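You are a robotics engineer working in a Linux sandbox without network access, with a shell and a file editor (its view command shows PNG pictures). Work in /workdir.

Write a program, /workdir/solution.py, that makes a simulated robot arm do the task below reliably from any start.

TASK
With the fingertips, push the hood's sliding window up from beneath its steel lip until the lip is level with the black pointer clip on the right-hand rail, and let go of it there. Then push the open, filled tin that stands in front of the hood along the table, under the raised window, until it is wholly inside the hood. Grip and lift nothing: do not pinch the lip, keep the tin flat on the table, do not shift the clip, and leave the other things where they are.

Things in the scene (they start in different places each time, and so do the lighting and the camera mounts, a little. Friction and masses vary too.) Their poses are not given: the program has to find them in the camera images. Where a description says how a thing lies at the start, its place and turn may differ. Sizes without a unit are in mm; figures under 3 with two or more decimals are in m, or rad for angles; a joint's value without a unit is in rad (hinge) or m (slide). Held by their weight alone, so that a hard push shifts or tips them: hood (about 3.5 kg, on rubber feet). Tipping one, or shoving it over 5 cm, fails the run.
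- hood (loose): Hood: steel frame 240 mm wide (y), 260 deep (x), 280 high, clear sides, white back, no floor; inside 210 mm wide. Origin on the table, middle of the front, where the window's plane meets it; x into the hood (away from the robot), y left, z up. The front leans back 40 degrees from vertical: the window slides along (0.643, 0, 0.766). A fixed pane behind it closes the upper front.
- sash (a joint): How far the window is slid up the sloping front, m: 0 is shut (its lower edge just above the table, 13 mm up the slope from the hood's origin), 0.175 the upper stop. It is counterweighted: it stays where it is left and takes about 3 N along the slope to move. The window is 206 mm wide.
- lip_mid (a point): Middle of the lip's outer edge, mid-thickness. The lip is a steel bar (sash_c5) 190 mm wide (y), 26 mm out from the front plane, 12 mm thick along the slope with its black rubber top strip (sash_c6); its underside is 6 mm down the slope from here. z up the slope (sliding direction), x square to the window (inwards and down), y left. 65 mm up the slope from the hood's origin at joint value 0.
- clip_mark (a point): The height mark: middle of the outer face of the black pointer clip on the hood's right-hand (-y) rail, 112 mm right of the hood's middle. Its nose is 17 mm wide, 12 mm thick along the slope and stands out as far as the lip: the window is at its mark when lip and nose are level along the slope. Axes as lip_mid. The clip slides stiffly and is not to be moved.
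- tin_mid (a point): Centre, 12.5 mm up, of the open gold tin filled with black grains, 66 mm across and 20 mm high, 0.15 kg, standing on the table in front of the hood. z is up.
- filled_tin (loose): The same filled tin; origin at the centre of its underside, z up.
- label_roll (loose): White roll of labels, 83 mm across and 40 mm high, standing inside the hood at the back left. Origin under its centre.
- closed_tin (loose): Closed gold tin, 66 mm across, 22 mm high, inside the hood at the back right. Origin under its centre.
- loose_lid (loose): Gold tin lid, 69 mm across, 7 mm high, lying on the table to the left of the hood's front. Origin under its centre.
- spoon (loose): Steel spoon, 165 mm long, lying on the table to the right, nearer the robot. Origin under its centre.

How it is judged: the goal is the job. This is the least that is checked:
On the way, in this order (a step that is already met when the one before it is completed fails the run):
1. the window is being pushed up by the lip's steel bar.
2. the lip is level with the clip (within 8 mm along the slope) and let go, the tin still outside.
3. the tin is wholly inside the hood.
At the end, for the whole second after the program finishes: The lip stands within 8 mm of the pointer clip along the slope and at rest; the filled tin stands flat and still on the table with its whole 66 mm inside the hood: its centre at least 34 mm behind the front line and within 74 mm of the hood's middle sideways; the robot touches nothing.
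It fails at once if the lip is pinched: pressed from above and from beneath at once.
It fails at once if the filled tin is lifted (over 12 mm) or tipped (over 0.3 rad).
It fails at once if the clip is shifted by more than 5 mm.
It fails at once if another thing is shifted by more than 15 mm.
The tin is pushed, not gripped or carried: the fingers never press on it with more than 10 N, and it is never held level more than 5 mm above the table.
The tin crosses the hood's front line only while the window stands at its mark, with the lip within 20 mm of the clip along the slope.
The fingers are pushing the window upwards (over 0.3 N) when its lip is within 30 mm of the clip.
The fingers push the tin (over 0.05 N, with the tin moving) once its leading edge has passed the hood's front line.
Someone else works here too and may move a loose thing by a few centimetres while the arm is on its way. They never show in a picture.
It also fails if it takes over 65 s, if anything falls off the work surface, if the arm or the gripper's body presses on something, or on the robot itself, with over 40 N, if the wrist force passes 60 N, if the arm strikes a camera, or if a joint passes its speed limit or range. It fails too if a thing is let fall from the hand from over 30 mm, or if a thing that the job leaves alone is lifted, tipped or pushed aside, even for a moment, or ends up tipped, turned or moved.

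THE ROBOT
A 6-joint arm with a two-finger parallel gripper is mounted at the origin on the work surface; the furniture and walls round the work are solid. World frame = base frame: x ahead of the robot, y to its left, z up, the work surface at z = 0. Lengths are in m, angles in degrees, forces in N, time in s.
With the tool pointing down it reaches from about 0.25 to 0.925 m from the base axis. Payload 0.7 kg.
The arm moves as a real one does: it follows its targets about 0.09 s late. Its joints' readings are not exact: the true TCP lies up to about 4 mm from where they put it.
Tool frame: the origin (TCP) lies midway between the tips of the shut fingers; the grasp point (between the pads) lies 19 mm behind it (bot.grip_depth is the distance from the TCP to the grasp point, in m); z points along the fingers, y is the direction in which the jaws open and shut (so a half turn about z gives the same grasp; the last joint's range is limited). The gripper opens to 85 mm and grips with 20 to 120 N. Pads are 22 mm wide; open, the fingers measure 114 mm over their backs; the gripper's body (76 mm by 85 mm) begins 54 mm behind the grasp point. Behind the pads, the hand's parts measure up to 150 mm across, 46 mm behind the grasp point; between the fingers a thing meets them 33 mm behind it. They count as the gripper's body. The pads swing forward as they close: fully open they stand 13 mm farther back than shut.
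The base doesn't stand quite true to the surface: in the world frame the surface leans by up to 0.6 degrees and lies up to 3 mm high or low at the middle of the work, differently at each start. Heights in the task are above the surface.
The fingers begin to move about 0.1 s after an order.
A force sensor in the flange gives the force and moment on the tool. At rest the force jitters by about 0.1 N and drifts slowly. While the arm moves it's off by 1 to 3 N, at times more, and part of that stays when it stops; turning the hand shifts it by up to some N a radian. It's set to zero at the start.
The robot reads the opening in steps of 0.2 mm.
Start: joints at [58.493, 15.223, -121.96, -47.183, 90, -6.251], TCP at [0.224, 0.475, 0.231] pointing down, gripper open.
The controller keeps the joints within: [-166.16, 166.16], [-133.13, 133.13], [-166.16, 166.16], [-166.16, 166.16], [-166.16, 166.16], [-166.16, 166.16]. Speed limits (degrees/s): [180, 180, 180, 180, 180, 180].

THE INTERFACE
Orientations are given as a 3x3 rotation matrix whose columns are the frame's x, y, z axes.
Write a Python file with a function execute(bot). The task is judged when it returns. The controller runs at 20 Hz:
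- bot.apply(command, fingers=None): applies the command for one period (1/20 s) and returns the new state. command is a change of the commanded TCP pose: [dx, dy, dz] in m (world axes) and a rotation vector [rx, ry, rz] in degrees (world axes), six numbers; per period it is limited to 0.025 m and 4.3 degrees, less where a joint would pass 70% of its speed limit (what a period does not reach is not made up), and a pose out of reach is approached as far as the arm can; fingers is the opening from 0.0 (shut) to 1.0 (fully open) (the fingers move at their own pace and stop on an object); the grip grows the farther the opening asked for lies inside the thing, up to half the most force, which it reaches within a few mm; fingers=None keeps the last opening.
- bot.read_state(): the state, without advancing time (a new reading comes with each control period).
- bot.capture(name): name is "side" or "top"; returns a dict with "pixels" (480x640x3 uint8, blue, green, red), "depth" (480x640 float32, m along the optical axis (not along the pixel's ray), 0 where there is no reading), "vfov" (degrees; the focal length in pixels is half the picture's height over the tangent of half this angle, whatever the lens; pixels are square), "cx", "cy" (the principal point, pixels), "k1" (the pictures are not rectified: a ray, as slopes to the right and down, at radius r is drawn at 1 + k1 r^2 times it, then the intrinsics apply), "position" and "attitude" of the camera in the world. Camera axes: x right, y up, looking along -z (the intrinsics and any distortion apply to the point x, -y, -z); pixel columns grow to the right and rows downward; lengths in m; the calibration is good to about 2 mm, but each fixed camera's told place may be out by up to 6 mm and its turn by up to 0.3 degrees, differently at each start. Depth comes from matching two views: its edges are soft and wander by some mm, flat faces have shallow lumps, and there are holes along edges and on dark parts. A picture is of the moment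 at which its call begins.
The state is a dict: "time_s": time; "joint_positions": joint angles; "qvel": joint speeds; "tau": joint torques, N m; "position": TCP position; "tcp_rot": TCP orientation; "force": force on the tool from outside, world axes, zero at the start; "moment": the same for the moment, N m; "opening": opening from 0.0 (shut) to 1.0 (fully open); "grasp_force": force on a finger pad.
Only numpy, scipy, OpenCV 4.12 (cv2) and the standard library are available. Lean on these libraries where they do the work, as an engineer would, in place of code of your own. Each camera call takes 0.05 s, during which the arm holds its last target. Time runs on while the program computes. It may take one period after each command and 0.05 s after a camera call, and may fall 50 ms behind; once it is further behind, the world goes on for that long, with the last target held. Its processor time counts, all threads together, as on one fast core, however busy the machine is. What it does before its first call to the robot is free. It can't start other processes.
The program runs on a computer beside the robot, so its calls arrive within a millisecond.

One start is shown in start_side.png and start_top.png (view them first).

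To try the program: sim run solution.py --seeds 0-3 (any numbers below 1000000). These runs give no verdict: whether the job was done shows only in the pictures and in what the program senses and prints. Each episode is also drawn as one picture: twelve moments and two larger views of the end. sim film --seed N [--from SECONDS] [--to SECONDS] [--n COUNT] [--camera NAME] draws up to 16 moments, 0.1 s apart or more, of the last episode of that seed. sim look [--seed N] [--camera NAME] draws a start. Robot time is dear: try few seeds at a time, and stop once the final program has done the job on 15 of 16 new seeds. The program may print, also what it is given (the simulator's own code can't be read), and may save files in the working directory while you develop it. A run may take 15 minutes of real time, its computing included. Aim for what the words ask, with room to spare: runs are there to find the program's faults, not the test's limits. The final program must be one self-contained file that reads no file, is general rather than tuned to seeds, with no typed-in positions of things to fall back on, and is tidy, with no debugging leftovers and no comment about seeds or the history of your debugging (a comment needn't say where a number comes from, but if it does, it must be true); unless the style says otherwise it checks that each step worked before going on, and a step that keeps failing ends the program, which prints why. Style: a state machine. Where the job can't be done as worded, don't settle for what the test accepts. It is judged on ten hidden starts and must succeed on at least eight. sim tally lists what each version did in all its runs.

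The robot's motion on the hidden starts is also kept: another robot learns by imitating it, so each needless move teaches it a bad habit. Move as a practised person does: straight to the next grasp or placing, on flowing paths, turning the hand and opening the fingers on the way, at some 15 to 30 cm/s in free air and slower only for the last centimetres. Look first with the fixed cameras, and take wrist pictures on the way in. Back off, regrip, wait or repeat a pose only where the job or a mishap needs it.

View /workdir/start_side.png

View /workdir/start_top.png

```bash
cd /workdir; ls -la; sim --help; sim run --help; sim film --help; sim look --help; python -V; nproc; python -c "import matplotlib"
```

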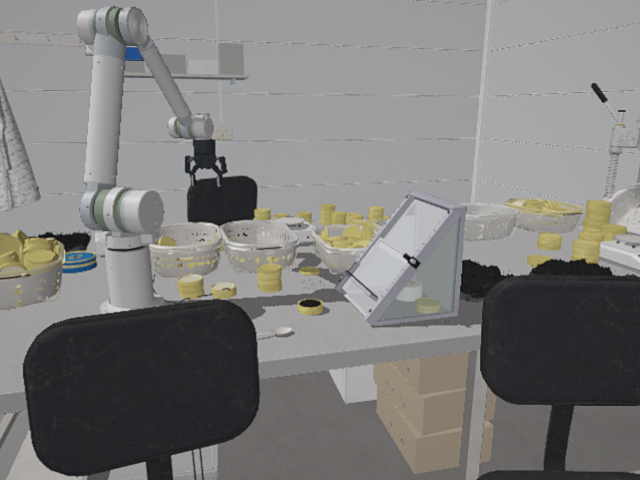

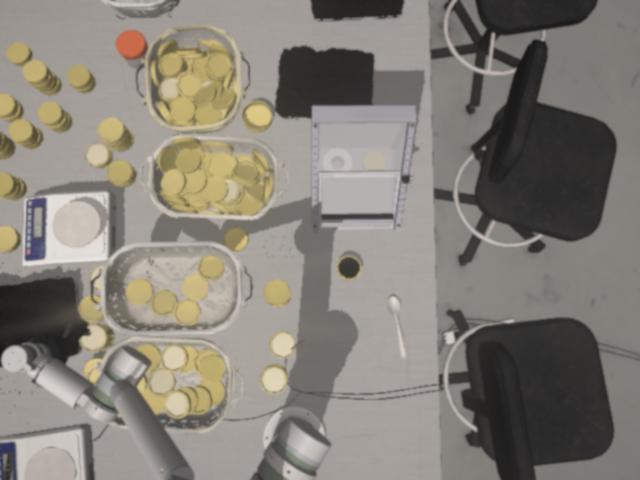

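```text
total 716
drwxr-xr-x  3 agent agent   4096 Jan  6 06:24 .
drwxr-xr-x 23 root  root    4096 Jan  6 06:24 ..
drwxr-xr-x  2 agent agent   4096 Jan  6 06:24 pics
-rw-r--r--  1 agent agent 391448 Jan  1  1970 start_side.png
-rw-r--r--  1 agent agent 327199 Jan  1  1970 start_top.png
usage: sim [-h] {run,look,film,tally} ...

positional arguments:
  {run,look,film,tally}

options:
  -h, --help            show this help message and exit
usage: sim run [-h] [--seeds SEEDS] [--film] program

positional arguments:
  program

options:
  -h, --help     show this help message and exit
  --seeds SEEDS
  --film
usage: sim film [-h] [--seed SEED] [--from START] [--to STOP] [--n N]
                [--camera CAMERA]

options:
  -h, --help       show this help message and exit
  --seed SEED
  --from START
  --to STOP
  --n N
  --camera CAMERA
usage: sim look [-h] [--seed SEED] [--camera CAMERA]

options:
  -h, --help       show this help message and exit
  --seed SEED
  --camera CAMERA
Python 3.13.15
4
Traceback (most recent call last):
  File "<string>", line 1, in <module>
    import matplotlib
ModuleNotFoundError: No module named 'matplotlib'
```

```bash
cd /workdir; mkdir -p data; cat > grab.py <<'E'
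import pickle,time,os
import numpy as np
def execute(bot):
    s=bot.read_state()
    d={'s':s}
    for n in ('top','side'):
        d[n]=[bot.capture(n) for i in range(3)]
    print(s,bot.grip_depth,[a for a in dir(bot) if not a.startswith('_')])
    for n in ('top','side'):
        print({k:v for k,v in d[n][0].items() if k not in('pixels','depth')})
    pickle.dump(d,open('data/g_%d.pkl'%time.time_ns(),'wb'))
E
time sim run grab.py --seeds 0-5; ls -la data pics
```

```text
seed 0: ran (1.6 s)
  peaks (forces smoothed over 0.04 s; joint_speed as a share of its limit): {'wrist_N': 0.01, 'joint_speed': 0.0}
  printed:
    {'time_s': 0.0, 'joint_positions': array([  58.49326189,   15.25285691, -121.98642522,  -47.16228573,
             90.00030645,   -6.25118347]), 'qvel': array([ 0.08736147, -0.04968525, -0.17084531, -0.04999491, -0.13517688,
           -0.01106913]), 'tau': array([-2.05227076e-02, -1.68416465e+01,  9.16646600e+00, -2.53104823e+00,
           -7.27507851e-03,  8.38840404e-03]), 'position': array([0.22383088, 0.47454104, 0.23078856]), 'tcp_rot': array([[ 4.26655953e-01,  9.04413732e-01, -7.06849382e-04],
           [ 9.04413022e-01, -4.26656512e-01, -1.14293451e-03],
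           [-1.33526755e-03, -1.51643974e-04, -9.99999097e-01]]), 'force': array([0., 0., 0.]), 'moment': array([-4.96448958e-05, -6.98519544e-04,  4.22541737e-04]), 'grasp_force': 0.0, 'opening': 1.0003747072599531} 0.0187 ['PlanningError', 'apply', 'capture', 'grip_depth', 'read_state']
    {'vfov': 49.23208532522235, 'cx': 308.6823914378823, 'cy': 237.33956407974935, 'k1': 0.013728093030721752, 'position': array([ 0.29560111, -0.03520314,  1.42625226]), 'attitude': array([[ 0.00260839,  0.98630328, -0.16492129],
           [-0.99999109,  0.00202503, -0.00370525],
           [-0.00332053,  0.16492949,  0.98629977]])}
    {'vfov': 50.68883717757334, 'cx': 321.23900247448233, 'cy': 245.00186970374804, 'k1': 0.009132291388361337, 'position': array([ 0.11469335, -1.31343429,  0.50386638]), 'attitude': array([[ 0.95475685,  0.10315752, -0.27892273],
           [-0.29638922,  0.25328617, -0.92086891],
           [-0.02434729,  0.96187559,  0.27240148]])}
seed 1: ran (1.6 s)
  peaks (forces smoothed over 0.04 s; joint_speed as a share of its limit): {'wrist_N': 0.02, 'joint_speed': 0.0}
  printed:
    {'time_s': 0.0, 'joint_positions': array([  58.49351854,   15.25253162, -121.9867553 ,  -47.16228433,
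             90.00040561,   -6.25092546]), 'qvel': array([-0.04392757,  0.02195687, -0.11055933, -0.06932398,  0.16685188,
            0.14050321]), 'tau': array([-1.15546229e-01, -2.15102224e+01,  9.25209656e+00, -2.53607797e+00,
            1.26458000e-02,  1.95009091e-02]), 'position': array([0.22382709, 0.47454005, 0.23078921]), 'tcp_rot': array([[ 4.26655975e-01,  9.04413720e-01, -7.08376407e-04],
           [ 9.04413012e-01, -4.26656535e-01, -1.14212534e-03],
           [-1.33518725e-03, -1.53370241e-04, -9.99999097e-01]]), 'force': array([0., 0., 0.]), 'moment': array([0.00809624, 0.00539718, 0.00305075]), 'grasp_force': 0.0, 'opening': 1.0003747072599531} 0.0187 ['PlanningError', 'apply', 'capture', 'grip_depth', 'read_state']
    {'vfov': 49.23208532522235, 'cx': 308.6823914378823, 'cy': 237.33956407974935, 'k1': 0.013728093030721752, 'position': array([ 0.30688604, -0.03717806,  1.42050855]), 'attitude': array([[-0.01909466,  0.99098498, -0.13260531],
           [-0.99980662, -0.01830199,  0.00719402],
           [ 0.00470223,  0.13271704,  0.99114281]])}
    {'vfov': 50.68883717757334, 'cx': 321.23900247448233, 'cy': 245.00186970374804, 'k1': 0.009132291388361337, 'position': array([ 0.13660764, -1.30532623,  0.53497682]), 'attitude': array([[ 0.95842736,  0.10546951, -0.26512862],
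           [-0.28474487,  0.29371835, -0.91249652],
           [-0.01836742,  0.95005564,  0.31153961]])}
seed 2: ran (1.6 s)
  peaks (forces smoothed over 0.04 s; joint_speed as a share of its limit): {'wrist_N': 0.02, 'joint_speed': 0.0}
  printed:
    {'time_s': 0.0, 'joint_positions': array([  58.49341846,   15.25301362, -121.98649015,  -47.16224297,
             90.0001981 ,   -6.25085186]), 'qvel': array([-0.05125927, -0.06302073,  0.11091573,  0.11185254,  0.10794889,
           -0.14368571]), 'tau': array([ 6.79057799e-03, -1.69293564e+01,  9.14894025e+00, -2.52988267e+00,
           -4.75472050e-03, -1.49314452e-02]), 'position': array([0.22382953, 0.47454079, 0.23078655]), 'tcp_rot': array([[ 4.26658713e-01,  9.04412429e-01, -7.07645520e-04],
           [ 9.04411713e-01, -4.26659273e-01, -1.14785894e-03],
           [-1.34006142e-03, -1.50258879e-04, -9.99999091e-01]]), 'force': array([0., 0., 0.]), 'moment': array([-0.00012429,  0.00117621,  0.00088697]), 'grasp_force': 0.0, 'opening': 1.0003747072599531} 0.0187 ['PlanningError', 'apply', 'capture', 'grip_depth', 'read_state']
    {'vfov': 49.23208532522235, 'cx': 308.6823914378823, 'cy': 237.33956407974935, 'k1': 0.013728093030721752, 'position': array([ 0.27885556, -0.05552217,  1.44682656]), 'attitude': array([[-0.0290823 ,  0.98627382, -0.16253669],
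           [-0.99947196, -0.03104974, -0.00957692],
           [-0.01449219,  0.16217234,  0.98665602]])}
    {'vfov': 50.68883717757334, 'cx': 321.23900247448233, 'cy': 245.00186970374804, 'k1': 0.009132291388361337, 'position': array([ 0.13635107, -1.31428772,  0.51642347]), 'attitude': array([[ 0.95841986,  0.09290931, -0.26981332],
           [-0.28481793,  0.253103  , -0.92456347],
           [-0.01760999,  0.96296767,  0.26904118]])}
seed 3: ran (1.6 s)
  peaks (forces smoothed over 0.04 s; joint_speed as a share of its limit): {'wrist_N': 0.01, 'joint_speed': 0.0}
  printed:
    {'time_s': 0.0, 'joint_positions': array([  58.49303219,   15.25304113, -121.98635932,  -47.16231856,
             90.00024126,   -6.25098382]), 'qvel': array([-0.08817685,  0.07515411,  0.00109631,  0.07043951, -0.01332686,
           -0.07343581]), 'tau': array([ 1.45093683e-01, -1.69769173e+01,  1.13056698e+01, -2.50543788e+00,
            1.30744317e-02, -2.87907463e-03]), 'position': array([0.22383329, 0.47454052, 0.23078743]), 'tcp_rot': array([[ 4.26662729e-01,  9.04410535e-01, -7.06663769e-04],
           [ 9.04409823e-01, -4.26663288e-01, -1.14479839e-03],
           [-1.33687521e-03, -1.50670851e-04, -9.99999095e-01]]), 'force': array([0., 0., 0.]), 'moment': array([-0.00637372,  0.0009983 ,  0.00485885]), 'grasp_force': 0.0, 'opening': 1.0003747072599531} 0.0187 ['PlanningError', 'apply', 'capture', 'grip_depth', 'read_state']
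    {'vfov': 49.23208532522235, 'cx': 308.6823914378823, 'cy': 237.33956407974935, 'k1': 0.013728093030721752, 'position': array([ 0.28235187, -0.05005371,  1.43828847]), 'attitude': array([[-0.01232011,  0.9873926 , -0.15781024],
           [-0.99989559, -0.01335728, -0.00551328],
           [-0.00755169,  0.15772583,  0.98745407]])}
    {'vfov': 50.68883717757334, 'cx': 321.23900247448233, 'cy': 245.00186970374804, 'k1': 0.009132291388361337, 'position': array([ 0.10908398, -1.31461795,  0.51326863]), 'attitude': array([[ 0.95734187,  0.04894712, -0.2847819 ],
           [-0.28655519,  0.28764253, -0.91386427],
           [ 0.03718436,  0.95648625,  0.28939829]])}
seed 4: ran (1.6 s)
  peaks (forces smoothed over 0.04 s; joint_speed as a share of its limit): {'wrist_N': 0.02, 'joint_speed': 0.0}
  printed:
    {'time_s': 0.0, 'joint_positions': array([  58.49348733,   15.25263749, -121.98669725,  -47.1620495 ,
             90.00036608,   -6.25098134]), 'qvel': array([-0.01190765,  0.04505687, -0.06612635, -0.10406755, -0.08207959,
            0.03601801]), 'tau': array([-7.79020957e-02, -1.67229349e+01,  9.23427976e+00, -2.53190473e+00,
           -2.48773747e-02, -1.13632542e-02]), 'position': array([0.22382724, 0.47453946, 0.23078796]), 'tcp_rot': array([[ 4.26655582e-01,  9.04413904e-01, -7.10366806e-04],
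           [ 9.04413190e-01, -4.26656146e-01, -1.14669138e-03],
           [-1.34016599e-03, -1.53222833e-04, -9.99999090e-01]]), 'force': array([0., 0., 0.]), 'moment': array([ 0.00113065, -0.00211469,  0.0098957 ]), 'grasp_force': 0.0, 'opening': 1.0003747072599531} 0.0187 ['PlanningError', 'apply', 'capture', 'grip_depth', 'read_state']
    {'vfov': 49.23208532522235, 'cx': 308.6823914378823, 'cy': 237.33956407974935, 'k1': 0.013728093030721752, 'position': array([ 0.30564561, -0.03724849,  1.41972781]), 'attitude': array([[-0.03256589,  0.98640534, -0.16107129],
           [-0.99945372, -0.03123145,  0.01081034],
           [ 0.00563289,  0.16133535,  0.98688357]])}
    {'vfov': 50.68883717757334, 'cx': 321.23900247448233, 'cy': 245.00186970374804, 'k1': 0.009132291388361337, 'position': array([ 0.12436241, -1.30340135,  0.53936685]), 'attitude': array([[ 0.95629332,  0.0706323 , -0.28375018],
           [-0.29198465,  0.28292653, -0.91361783],
           [ 0.01574952,  0.95653733,  0.2911843 ]])}
seed 5: ran (1.6 s)
  peaks (forces smoothed over 0.04 s; joint_speed as a share of its limit): {'wrist_N': 0.02, 'joint_speed': 0.0}
  printed:
    {'time_s': 0.0, 'joint_positions': array([  58.49341037,   15.25280873, -121.98654335,  -47.16241814,
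             90.00039832,   -6.25110708]), 'qvel': array([ 0.06074321,  0.18241626, -0.08811253, -0.09857124,  0.05284871,
           -0.00385903]), 'tau': array([-3.59668070e-02, -2.18805890e+01,  9.12035700e+00, -2.51161237e+00,
           -3.11840376e-02,  9.73487225e-03]), 'position': array([0.22382912, 0.47454142, 0.23078855]), 'tcp_rot': array([[ 4.26654816e-01,  9.04414267e-01, -7.07643714e-04],
           [ 9.04413560e-01, -4.26655375e-01, -1.14116884e-03],
           [-1.33400938e-03, -1.53117388e-04, -9.99999098e-01]]), 'force': array([0., 0., 0.]), 'moment': array([-0.00952353, -0.00334953, -0.00081249]), 'grasp_force': 0.0, 'opening': 1.0003747072599531} 0.0187 ['PlanningError', 'apply', 'capture', 'grip_depth', 'read_state']
    {'vfov': 49.23208532522235, 'cx': 308.6823914378823, 'cy': 237.33956407974935, 'k1': 0.013728093030721752, 'position': array([ 0.27200919, -0.05198256,  1.44475755]), 'attitude': array([[-0.01966753,  0.98486771, -0.1721882 ],
           [-0.99977673, -0.02070374, -0.0042239 ],
           [-0.00772492,  0.17206668,  0.98505502]])}
    {'vfov': 50.68883717757334, 'cx': 321.23900247448233, 'cy': 245.00186970374804, 'k1': 0.009132291388361337, 'position': array([ 0.14323837, -1.3202045 ,  0.50550639]), 'attitude': array([[ 0.9635089 ,  0.09370924, -0.25073729],
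           [-0.26673164,  0.25749091, -0.92873713],
           [-0.02246868,  0.96172606,  0.27309   ]])}
6 run
data:
total 75632
drwxr-xr-x 2 agent agent     4096 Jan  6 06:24 .
drwxr-xr-x 4 agent agent     4096 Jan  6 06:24 ..
-rw-r--r-- 1 agent agent 12905143 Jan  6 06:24 g_1799216669905095321.pkl
-rw-r--r-- 1 agent agent 12905143 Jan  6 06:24 g_1799216670086023161.pkl
-rw-r--r-- 1 agent agent 12905143 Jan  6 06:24 g_1799216670114324561.pkl
-rw-r--r-- 1 agent agent 12905143 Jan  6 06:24 g_1799216670130619683.pkl
-rw-r--r-- 1 agent agent 12905143 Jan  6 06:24 g_1799216675846811961.pkl
-rw-r--r-- 1 agent agent 12905143 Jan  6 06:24 g_1799216675919584773.pkl

pics:
total 8
drwxr-xr-x 2 agent agent 4096 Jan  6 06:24 .
drwxr-xr-x 4 agent agent 4096 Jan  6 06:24 ..

real	0m14.445s
user	0m0.023s
sys	0m0.000s
```

```bash
cd /workdir; cat > v.py <<'E'
import pickle,glob,cv2,numpy as np
D=[pickle.load(open(f,'rb')) for f in sorted(glob.glob('data/g_*.pkl'))]
def cloud(c):
    f=240/np.tan(np.radians(c['vfov'])/2)
    v,u=np.mgrid[:480,:640]
    xd=(u-c['cx'])/f; yd=(v-c['cy'])/f
    x,y=xd,yd
    for i in range(4):
        k=1+c['k1']*(x*x+y*y); x=xd/k;y=yd/k
    d=c['depth']
    P=np.stack([x*d,-y*d,-d],-1)@c['attitude'].T+c['position']
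    P[d==0]=np.nan
    return P
def proj(c,P):
    f=240/np.tan(np.radians(c['vfov'])/2)
    q=(np.asarray(P)-c['position'])@c['attitude']
    x=q[...,0]/-q[...,2]; y=q[...,1]/q[...,2]
    k=1+c['k1']*(x*x+y*y)
    return np.stack([c['cx']+f*x*k,c['cy']+f*y*k],-1)
if __name__=='__main__':
  for name,ctr,hw,hh in(('top',[.58,-.17,.05],80,110),('side',[.6,-.2,.12],110,80)):
    ims=[];dm=[]
    for d in D:
        c=d[name][0]; u,v=proj(c,ctr).astype(int)
        sl=np.s_[v-hh:v+hh,u-hw:u+hw]
        ims.append(cv2.resize(c['pixels'][sl],None,fx=3,fy=3,interpolation=cv2.INTER_CUBIC))
        z=cloud(c)[sl][...,2]
        m=cv2.applyColorMap(np.clip(np.nan_to_num(z+.02)/.32*255,0,255).astype('u1'),cv2.COLORMAP_TURBO);m[np.isnan(z)]=0
        dm.append(cv2.resize(m,None,fx=3,fy=3,interpolation=cv2.INTER_NEAREST))
    cv2.imwrite(f'{name}_c.png',np.vstack([np.hstack(ims[:3]),np.hstack(ims[3:6])]))
    cv2.imwrite(f'{name}_d.png',np.vstack([np.hstack(dm[:3]),np.hstack(dm[3:6])]))
E
python v.py
```

View /workdir/top_c.png

View /workdir/top_d.png

View /workdir/side_c.png

View /workdir/side_d.png

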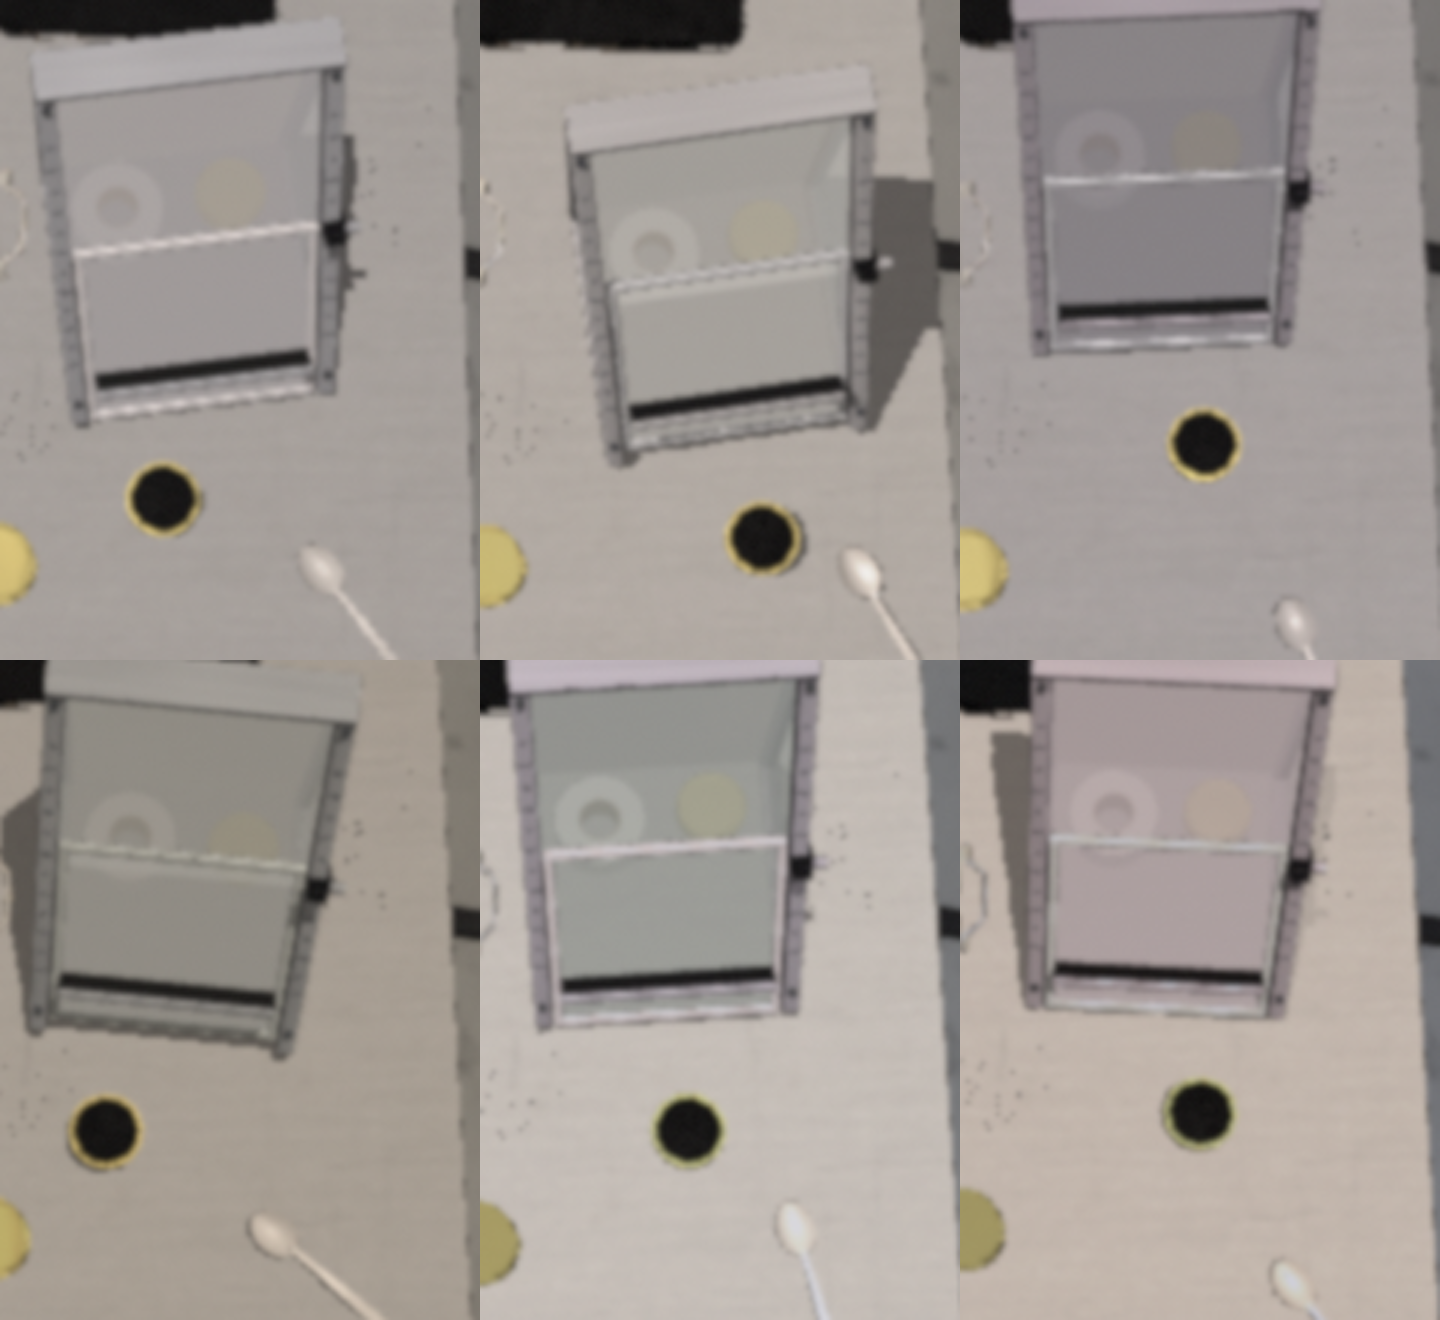

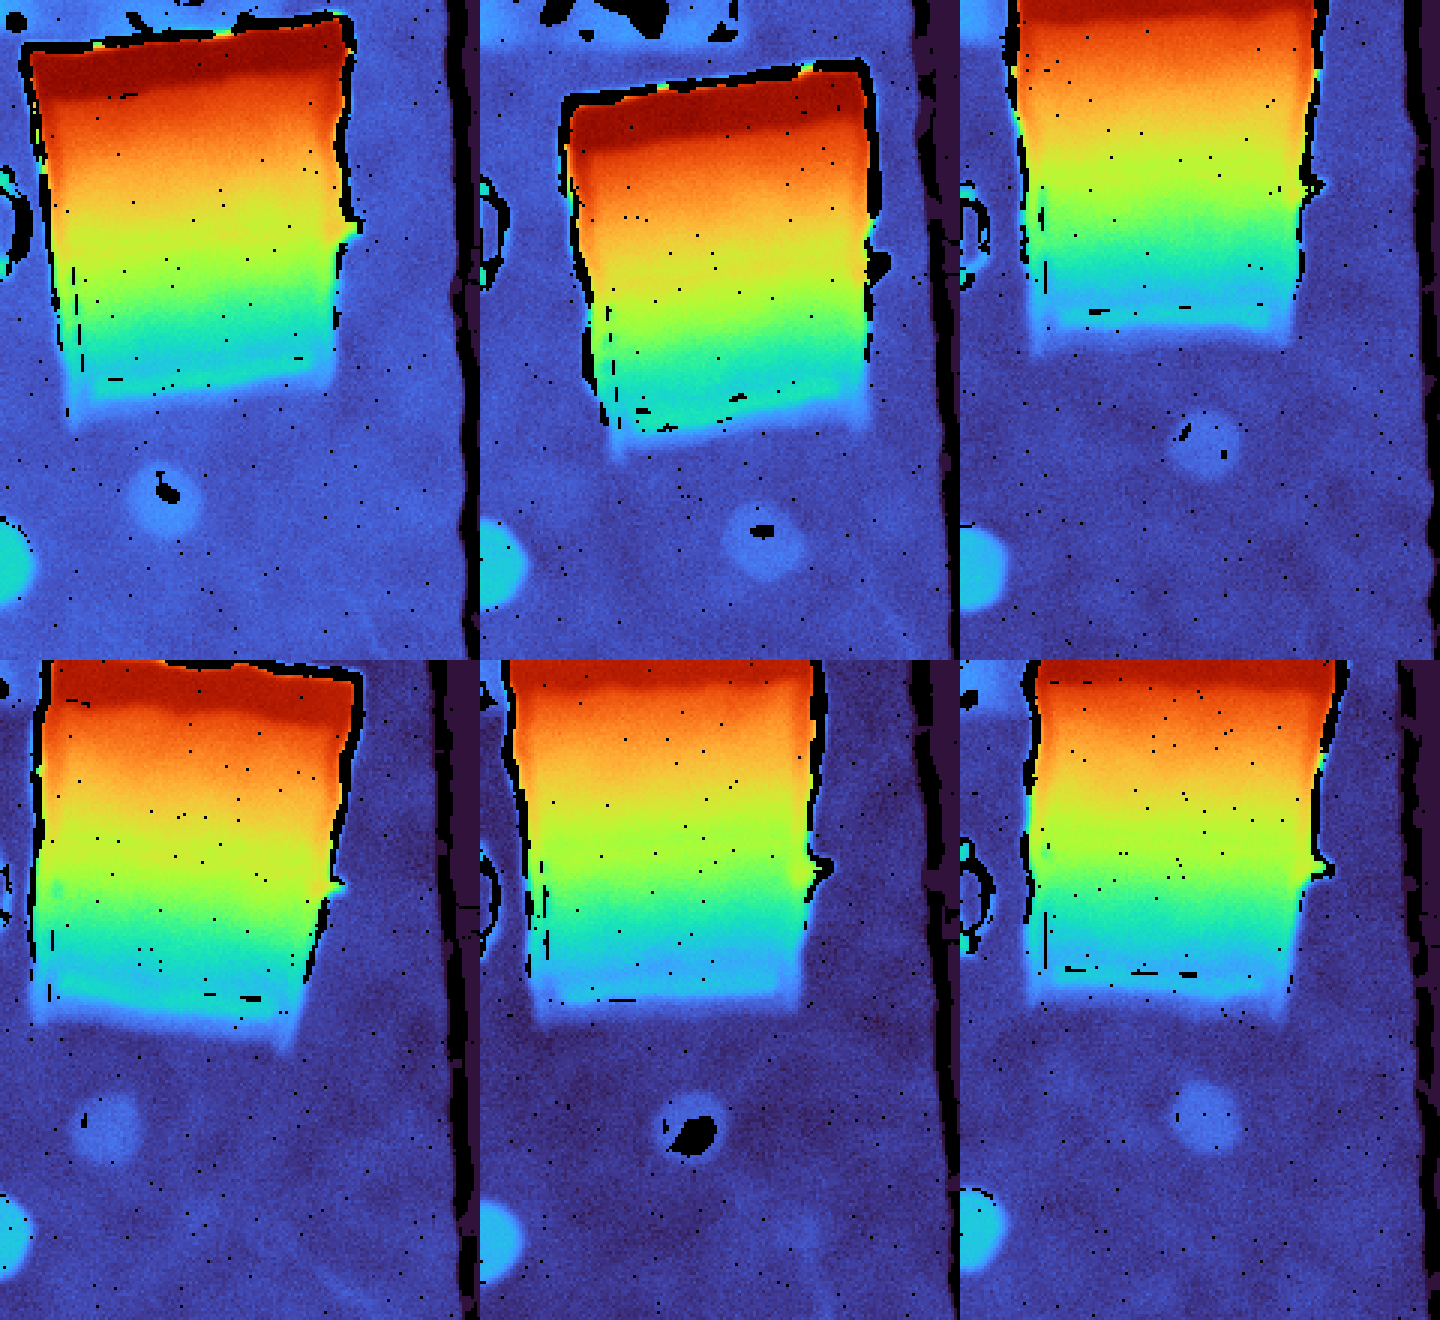

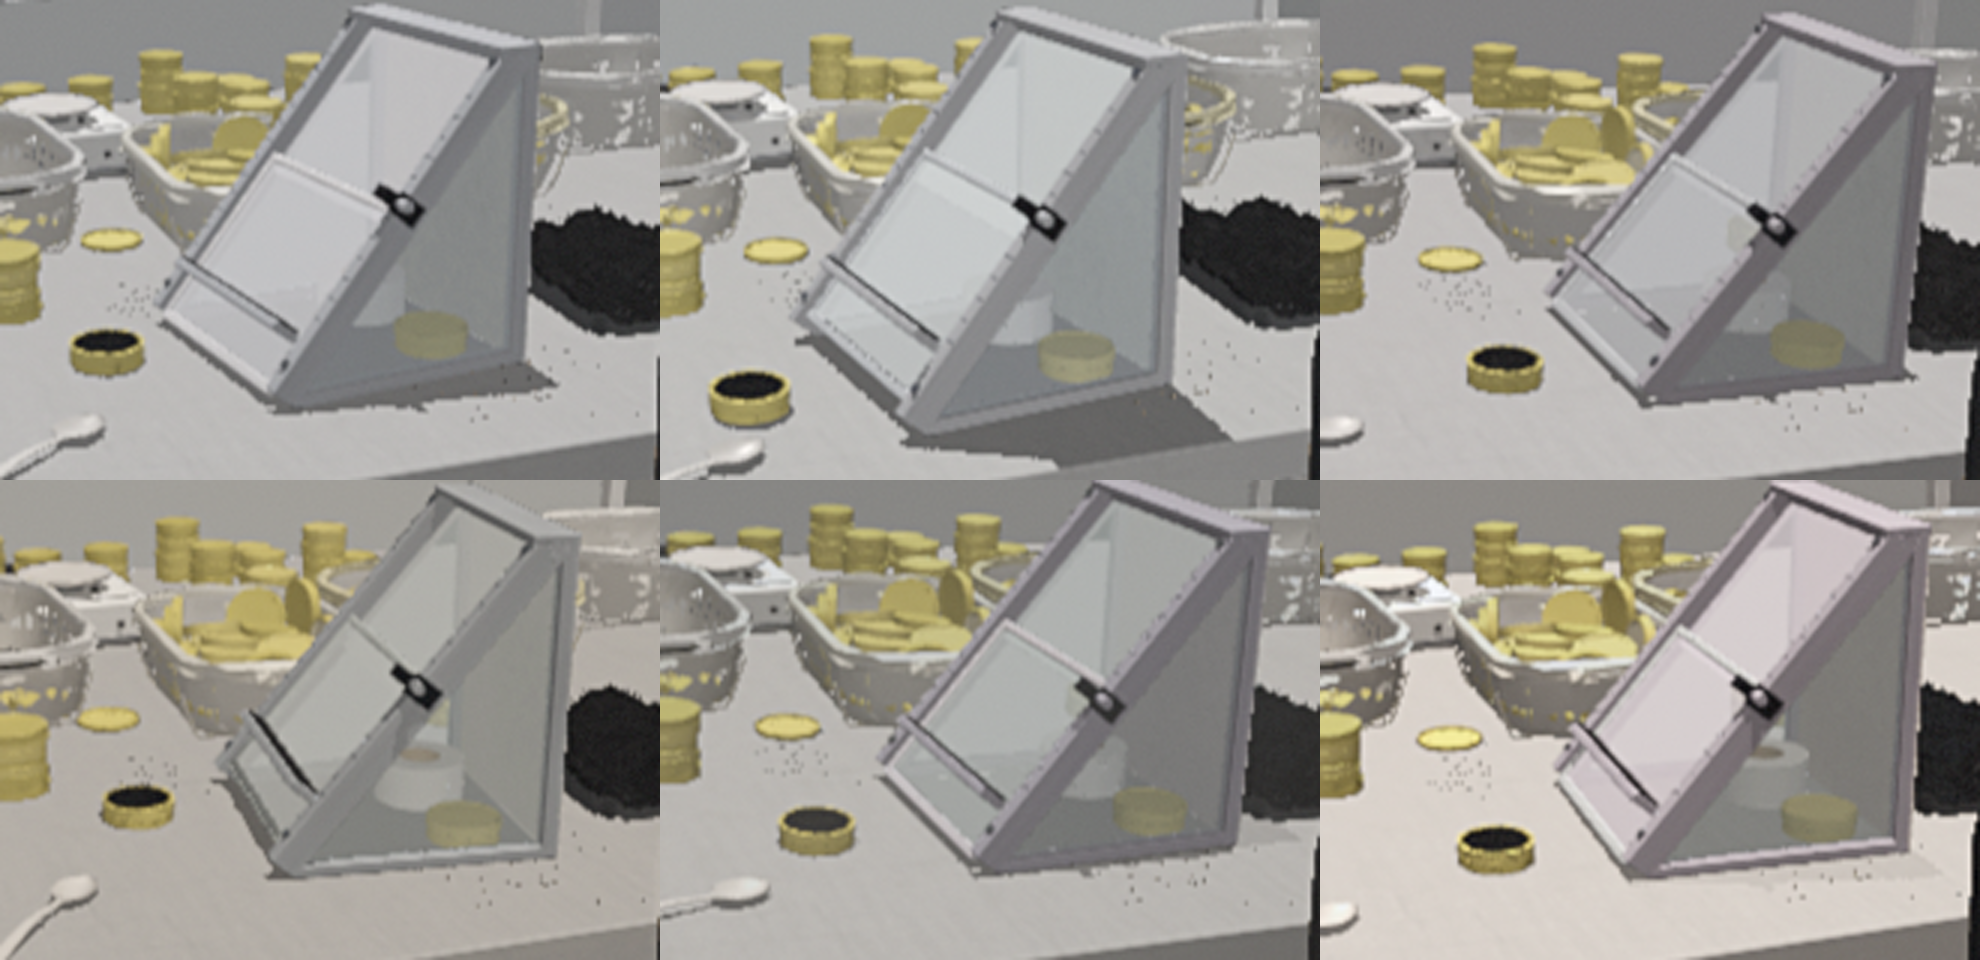

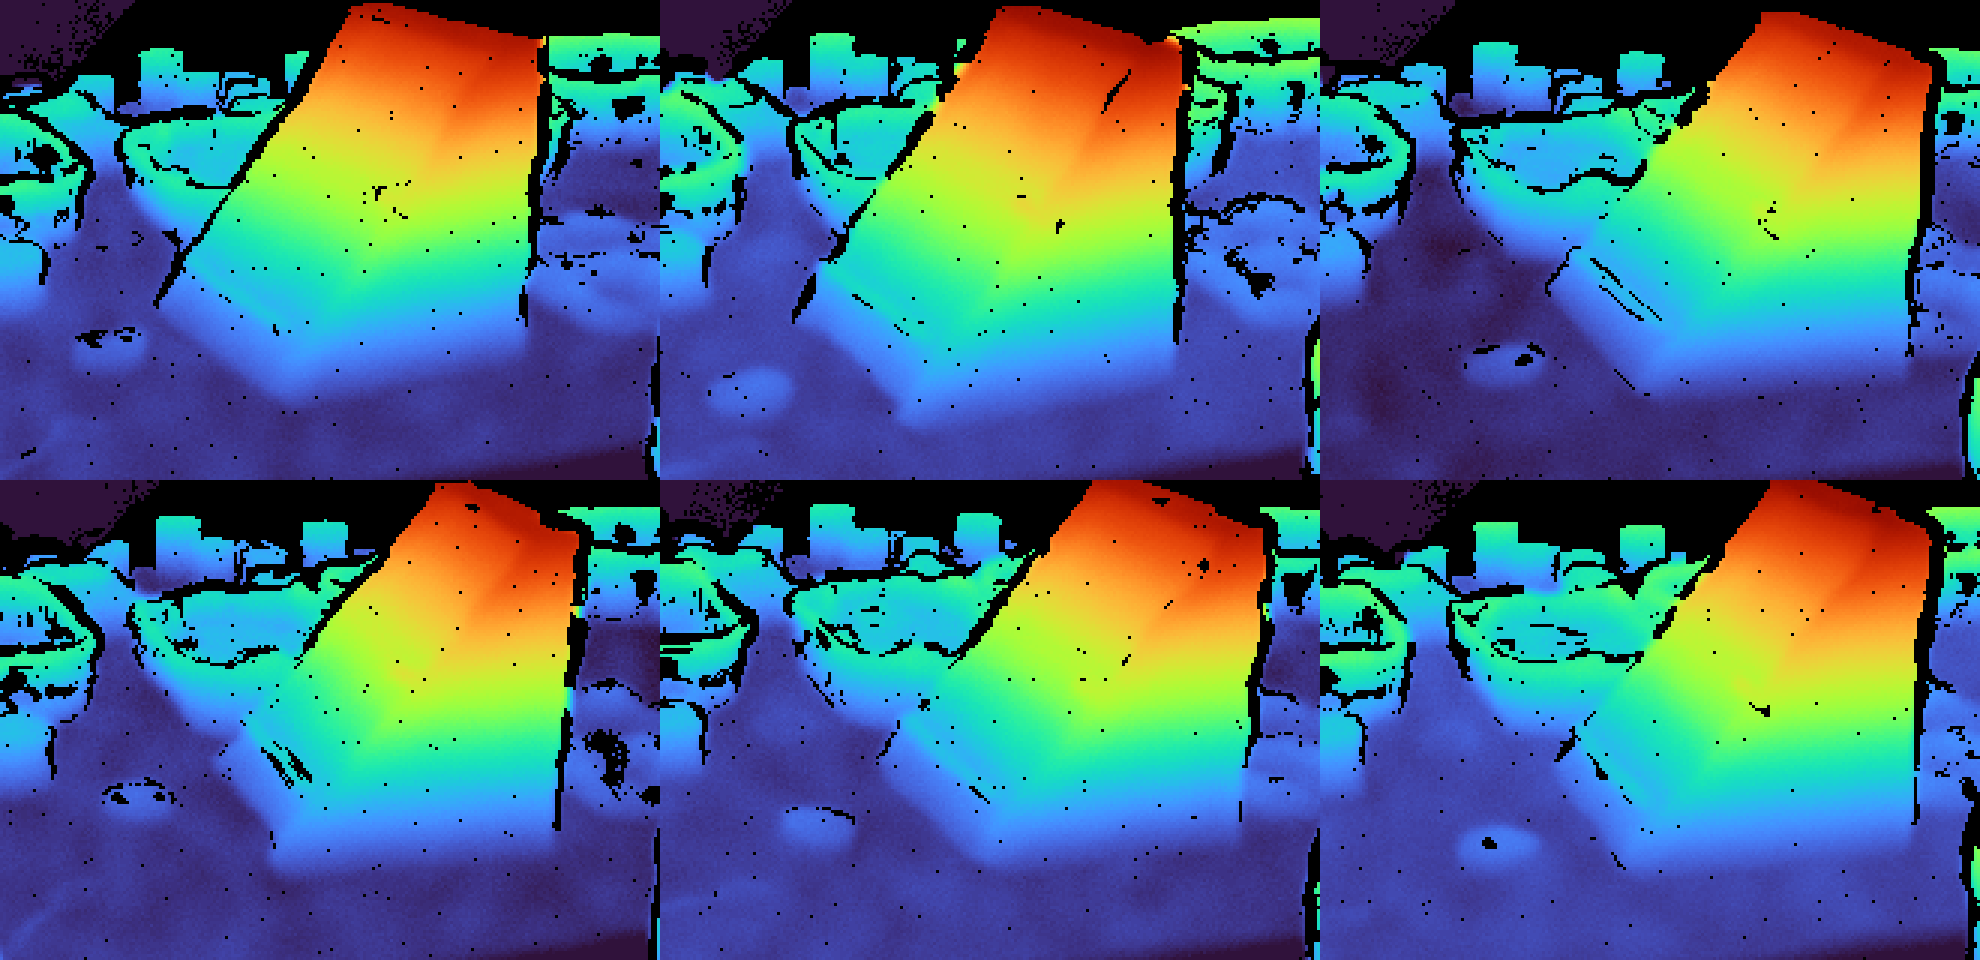

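```bash
cd /workdir; sim look --seed 0 --camera foo; sim look --seed 0; cat > v2.py <<'E'
from v import *
from scipy.optimize import least_squares
S=np.array([.643,0,.766]);N=np.array([-.766,0,.643])
def Rz(a):return np.array([[np.cos(a),-np.sin(a),0],[np.sin(a),np.cos(a),0],[0,0,1]])
rows=[];rs=[];pl=[]
for d in D:
    c=d['top'][0];P=cloud(c)
    print('rep depth diff',np.nanstd(cloud(d['top'][1])[150:250,300:400,2]-P[150:250,300:400,2]))
    Q=P[np.isfinite(P[...,0])]
    T=Q[(Q[:,0]>.3)&(Q[:,0]<.85)&(Q[:,1]>-.36)&(Q[:,1]<.05)&(abs(Q[:,2])<.02)]
    A=np.c_[T[:,0]-.55,T[:,1]+.17,np.ones(len(T))];k=np.ones(len(T),bool)
    for i in range(5):
        w=np.linalg.lstsq(A[k],T[k,2],rcond=None)[0];r=T[:,2]-A@w;k=abs(r)<.004
    print('table',w.round(4),r[k].std().round(4))
    n=np.array([-w[0],-w[1],1]);n/=np.linalg.norm(n)
    h=(Q-[.55,-.17,w[2]])@n
    top=Q[(h>.265)&(h<.295)&(Q[:,0]>.6)&(Q[:,1]<.1)&(Q[:,1]>-.4)]
    (cx,cy),(a,b),ang=cv2.minAreaRect(top[:,:2].astype('f4'))
    yaw=np.radians((ang+45)%90-45)
    def fr(p):
        R=Rz(p[2]);x=R[:,0]-n*(n@R[:,0]);x/=np.linalg.norm(x);R=np.c_[x,np.cross(n,x),n]
        return R,np.array([p[0],p[1],w@[p[0]-.55,p[1]+.17,1]])
    p=np.array([cx-.24*np.cos(yaw),cy-.24*np.sin(yaw),yaw])
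    for i in range(2):
        R,o=fr(p);L=(Q-o)@R
        k=(abs(L[:,1])<.085)&(L@S>.11)&(L@S<.33)&(abs(L@N)<.03)
        def res(x):
            pp=np.r_[p[:2]+x[0]*R[:2,0],p[2]+x[1]];R2,o2=fr(pp);return (Q[k]-o2)@R2@N
        x=least_squares(res,[0,0]).x;p=np.r_[p[:2]+x[0]*R[:2,0],p[2]+x[1]]
    R,o=fr(p);L=(Q-o)@R
    print('pose',p.round(4),np.degrees(p[2]).round(2),np.degrees(yaw).round(2),a,b,np.median(h[(h>.27)&(Q[:,0]>.6)&(h<.3)]))
    s=L@S;nn=L@N
    print(' pane',[int(round(1e3*np.median(nn[(abs(L[:,1])<.08)&(abs(s-a)<.005)&(abs(nn)<.04)&(L[:,2]>.004)]))) for a in np.arange(.01,.37,.01)])
    print(' lat',[int(round(1e3*np.median(nn[(abs(L[:,1]-a)<.003)&(abs(s-.28)<.04)&(abs(nn)<.04)]))) for a in np.arange(-.115,.12,.01)])
    def rect(c,G):
        uv=proj(c,G@R.T+o).astype('f4');return cv2.remap(np.mean([x['pixels'] for x in d[c['n']]],0).astype('u1'),uv[...,0],uv[...,1],cv2.INTER_CUBIC)
    for nme in('top','side'):d[nme][0]['n']=nme
    sg,yg=np.mgrid[.3:-.02:-.0008,.15:-.15:-.0008]
    rows.append(rect(c,sg[...,None]*S+yg[...,None]*[0,1,0]+.013*N))
    sg,ng=np.mgrid[.24:.16:-.0002,.04:-.04:-.0002]
    rs.append(rect(d['side'][0],sg[...,None]*S+ng[...,None]*N+[0,-.12,0]))
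    xg,yg=np.mgrid[.27:-.35:-.0015,.3:-.3:-.0015]
    pl.append(rect(c,np.stack([xg,yg,0*xg+.02],-1)))
for nm,r in(('a',rows),('b',rs),('c',pl)):cv2.imwrite(nm+'.png',np.vstack([np.hstack(r[:3]),np.hstack(r[3:6])]))
E
python v2.py
```

View /workdir/a.png

View /workdir/b.png

View /workdir/c.png

```text
picture: /workdir/pics/look_2.png
rep depth diff 0.004942539203904729
table [-0.003   0.0021  0.0112] 0.0021
pose [ 0.5174 -0.1379  0.1236] 7.08 7.44 0.04834304377436638 0.23708103597164154 0.2799772197065793
 pane [5, 8, 12, 19, 26, 27, 12, 7, 7, 7, 6, 6, 7, 7, 8, 7, 6, 6, 4, -2, -3, -3, -4, -4, -4, -5, -5, -5, -4, -4, -3, -3, 1, 11, 16, 7]
 lat [-6, 12, 1, -4, -5, -5, -4, -4, -4, -4, -3, -4, -3, -4, -4, -5, -4, -4, -4, -5, -5, -4, 1, 12]
rep depth diff 0.004989694358713073
table [0.0043 0.0095 0.0065] 0.0021
pose [ 0.4807 -0.1827  0.1001] 5.74 7.4 0.04650769382715225 0.22848816215991974 0.27996964201308455
 pane [0, 3, 7, 10, 15, 23, 32, 20, 9, 7, 6, 6, 6, 7, 7, 8, 7, 8, 8, 8, -1, -4, -4, -5, -4, -5, -5, -6, -7, -6, -6, -5, 0, 10, 15, 7]
 lat [-8, 10, -1, -3, -2, -2, -2, -4, -6, -7, -7, -8, -7, -6, -6, -7, -7, -7, -7, -5, -5, -5, -3, 10]
rep depth diff 0.005157928800950428
table [ 0.0057 -0.0001  0.0022] 0.0021
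pose [ 0.5745 -0.1309  0.0479] 2.74 0.31 0.04486400634050369 0.22885239124298096 0.28018072204857136
 pane [5, 7, 11, 18, 26, 25, 10, 7, 7, 7, 7, 7, 7, 7, 7, 6, 6, 6, 4, -3, -5, -5, -4, -4, -4, -4, -4, -3, -3, -3, -4, -3, 1, 11, 17, 8]
 lat [10, -3, -4, -4, -4, -3, -3, -3, -3, -2, -3, -4, -6, -4, -4, -4, -4, -4, -4, -2, -4, -2, 9, -8]
rep depth diff 0.004799674382505447
table [-0.0096  0.0067 -0.0012] 0.0021
pose [ 0.5442 -0.0965 -0.1248] -7.15 -7.25 0.22900234162807465 0.049533650279045105 0.2798804840258118
 pane [0, 5, 8, 11, 17, 25, 29, 16, 7, 6, 4, 4, 4, 4, 5, 6, 6, 7, 7, 7, 0, -4, -4, -4, -4, -4, -3, -3, -4, -5, -5, -5, -1, 10, 16, 8]
 lat [5, 7, -4, -5, -5, -6, -4, -4, -4, -5, -6, -5, -5, -3, -2, -2, -1, -2, -4, -5, -6, -6, 4, 8]
rep depth diff 0.004959451129471563
table [-0.0069 -0.0017 -0.0048] 0.0021
pose [ 0.5667 -0.1179  0.034 ] 1.95 0.97 0.04310832917690277 0.23362146317958832 0.2798722262606057
 pane [7, 8, 12, 20, 28, 28, 12, 8, 7, 7, 7, 7, 8, 8, 9, 9, 9, 10, 5, -4, -4, -3, -4, -4, -4, -4, -5, -5, -5, -5, -5, -5, -1, 10, 16, 7]
 lat [10, -4, -7, -5, -4, -4, -5, -4, -5, -4, -4, -4, -5, -4, -3, -4, -4, -6, -7, -7, -8, -6, 8, -14]
rep depth diff 0.004842564202686062
table [-0.0046  0.0089 -0.0016] 0.0021
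pose [ 0.5691 -0.1331 -0.0651] -3.73 -3.58 0.23406171798706055 0.05101951211690903 0.28088674451286594
 pane [4, 5, 10, 17, 24, 23, 9, 7, 7, 7, 7, 7, 6, 6, 6, 7, 7, 8, 5, -2, -4, -3, -3, -3, -3, -4, -4, -5, -5, -4, -4, -3, 0, 10, 15, 8]
 lat [-14, 13, 0, -3, -5, -6, -7, -5, -4, -3, -3, -3, -3, -3, -3, -3, -4, -3, -4, -4, -7, -7, -3, 8]
refused: cameras: side, top
```

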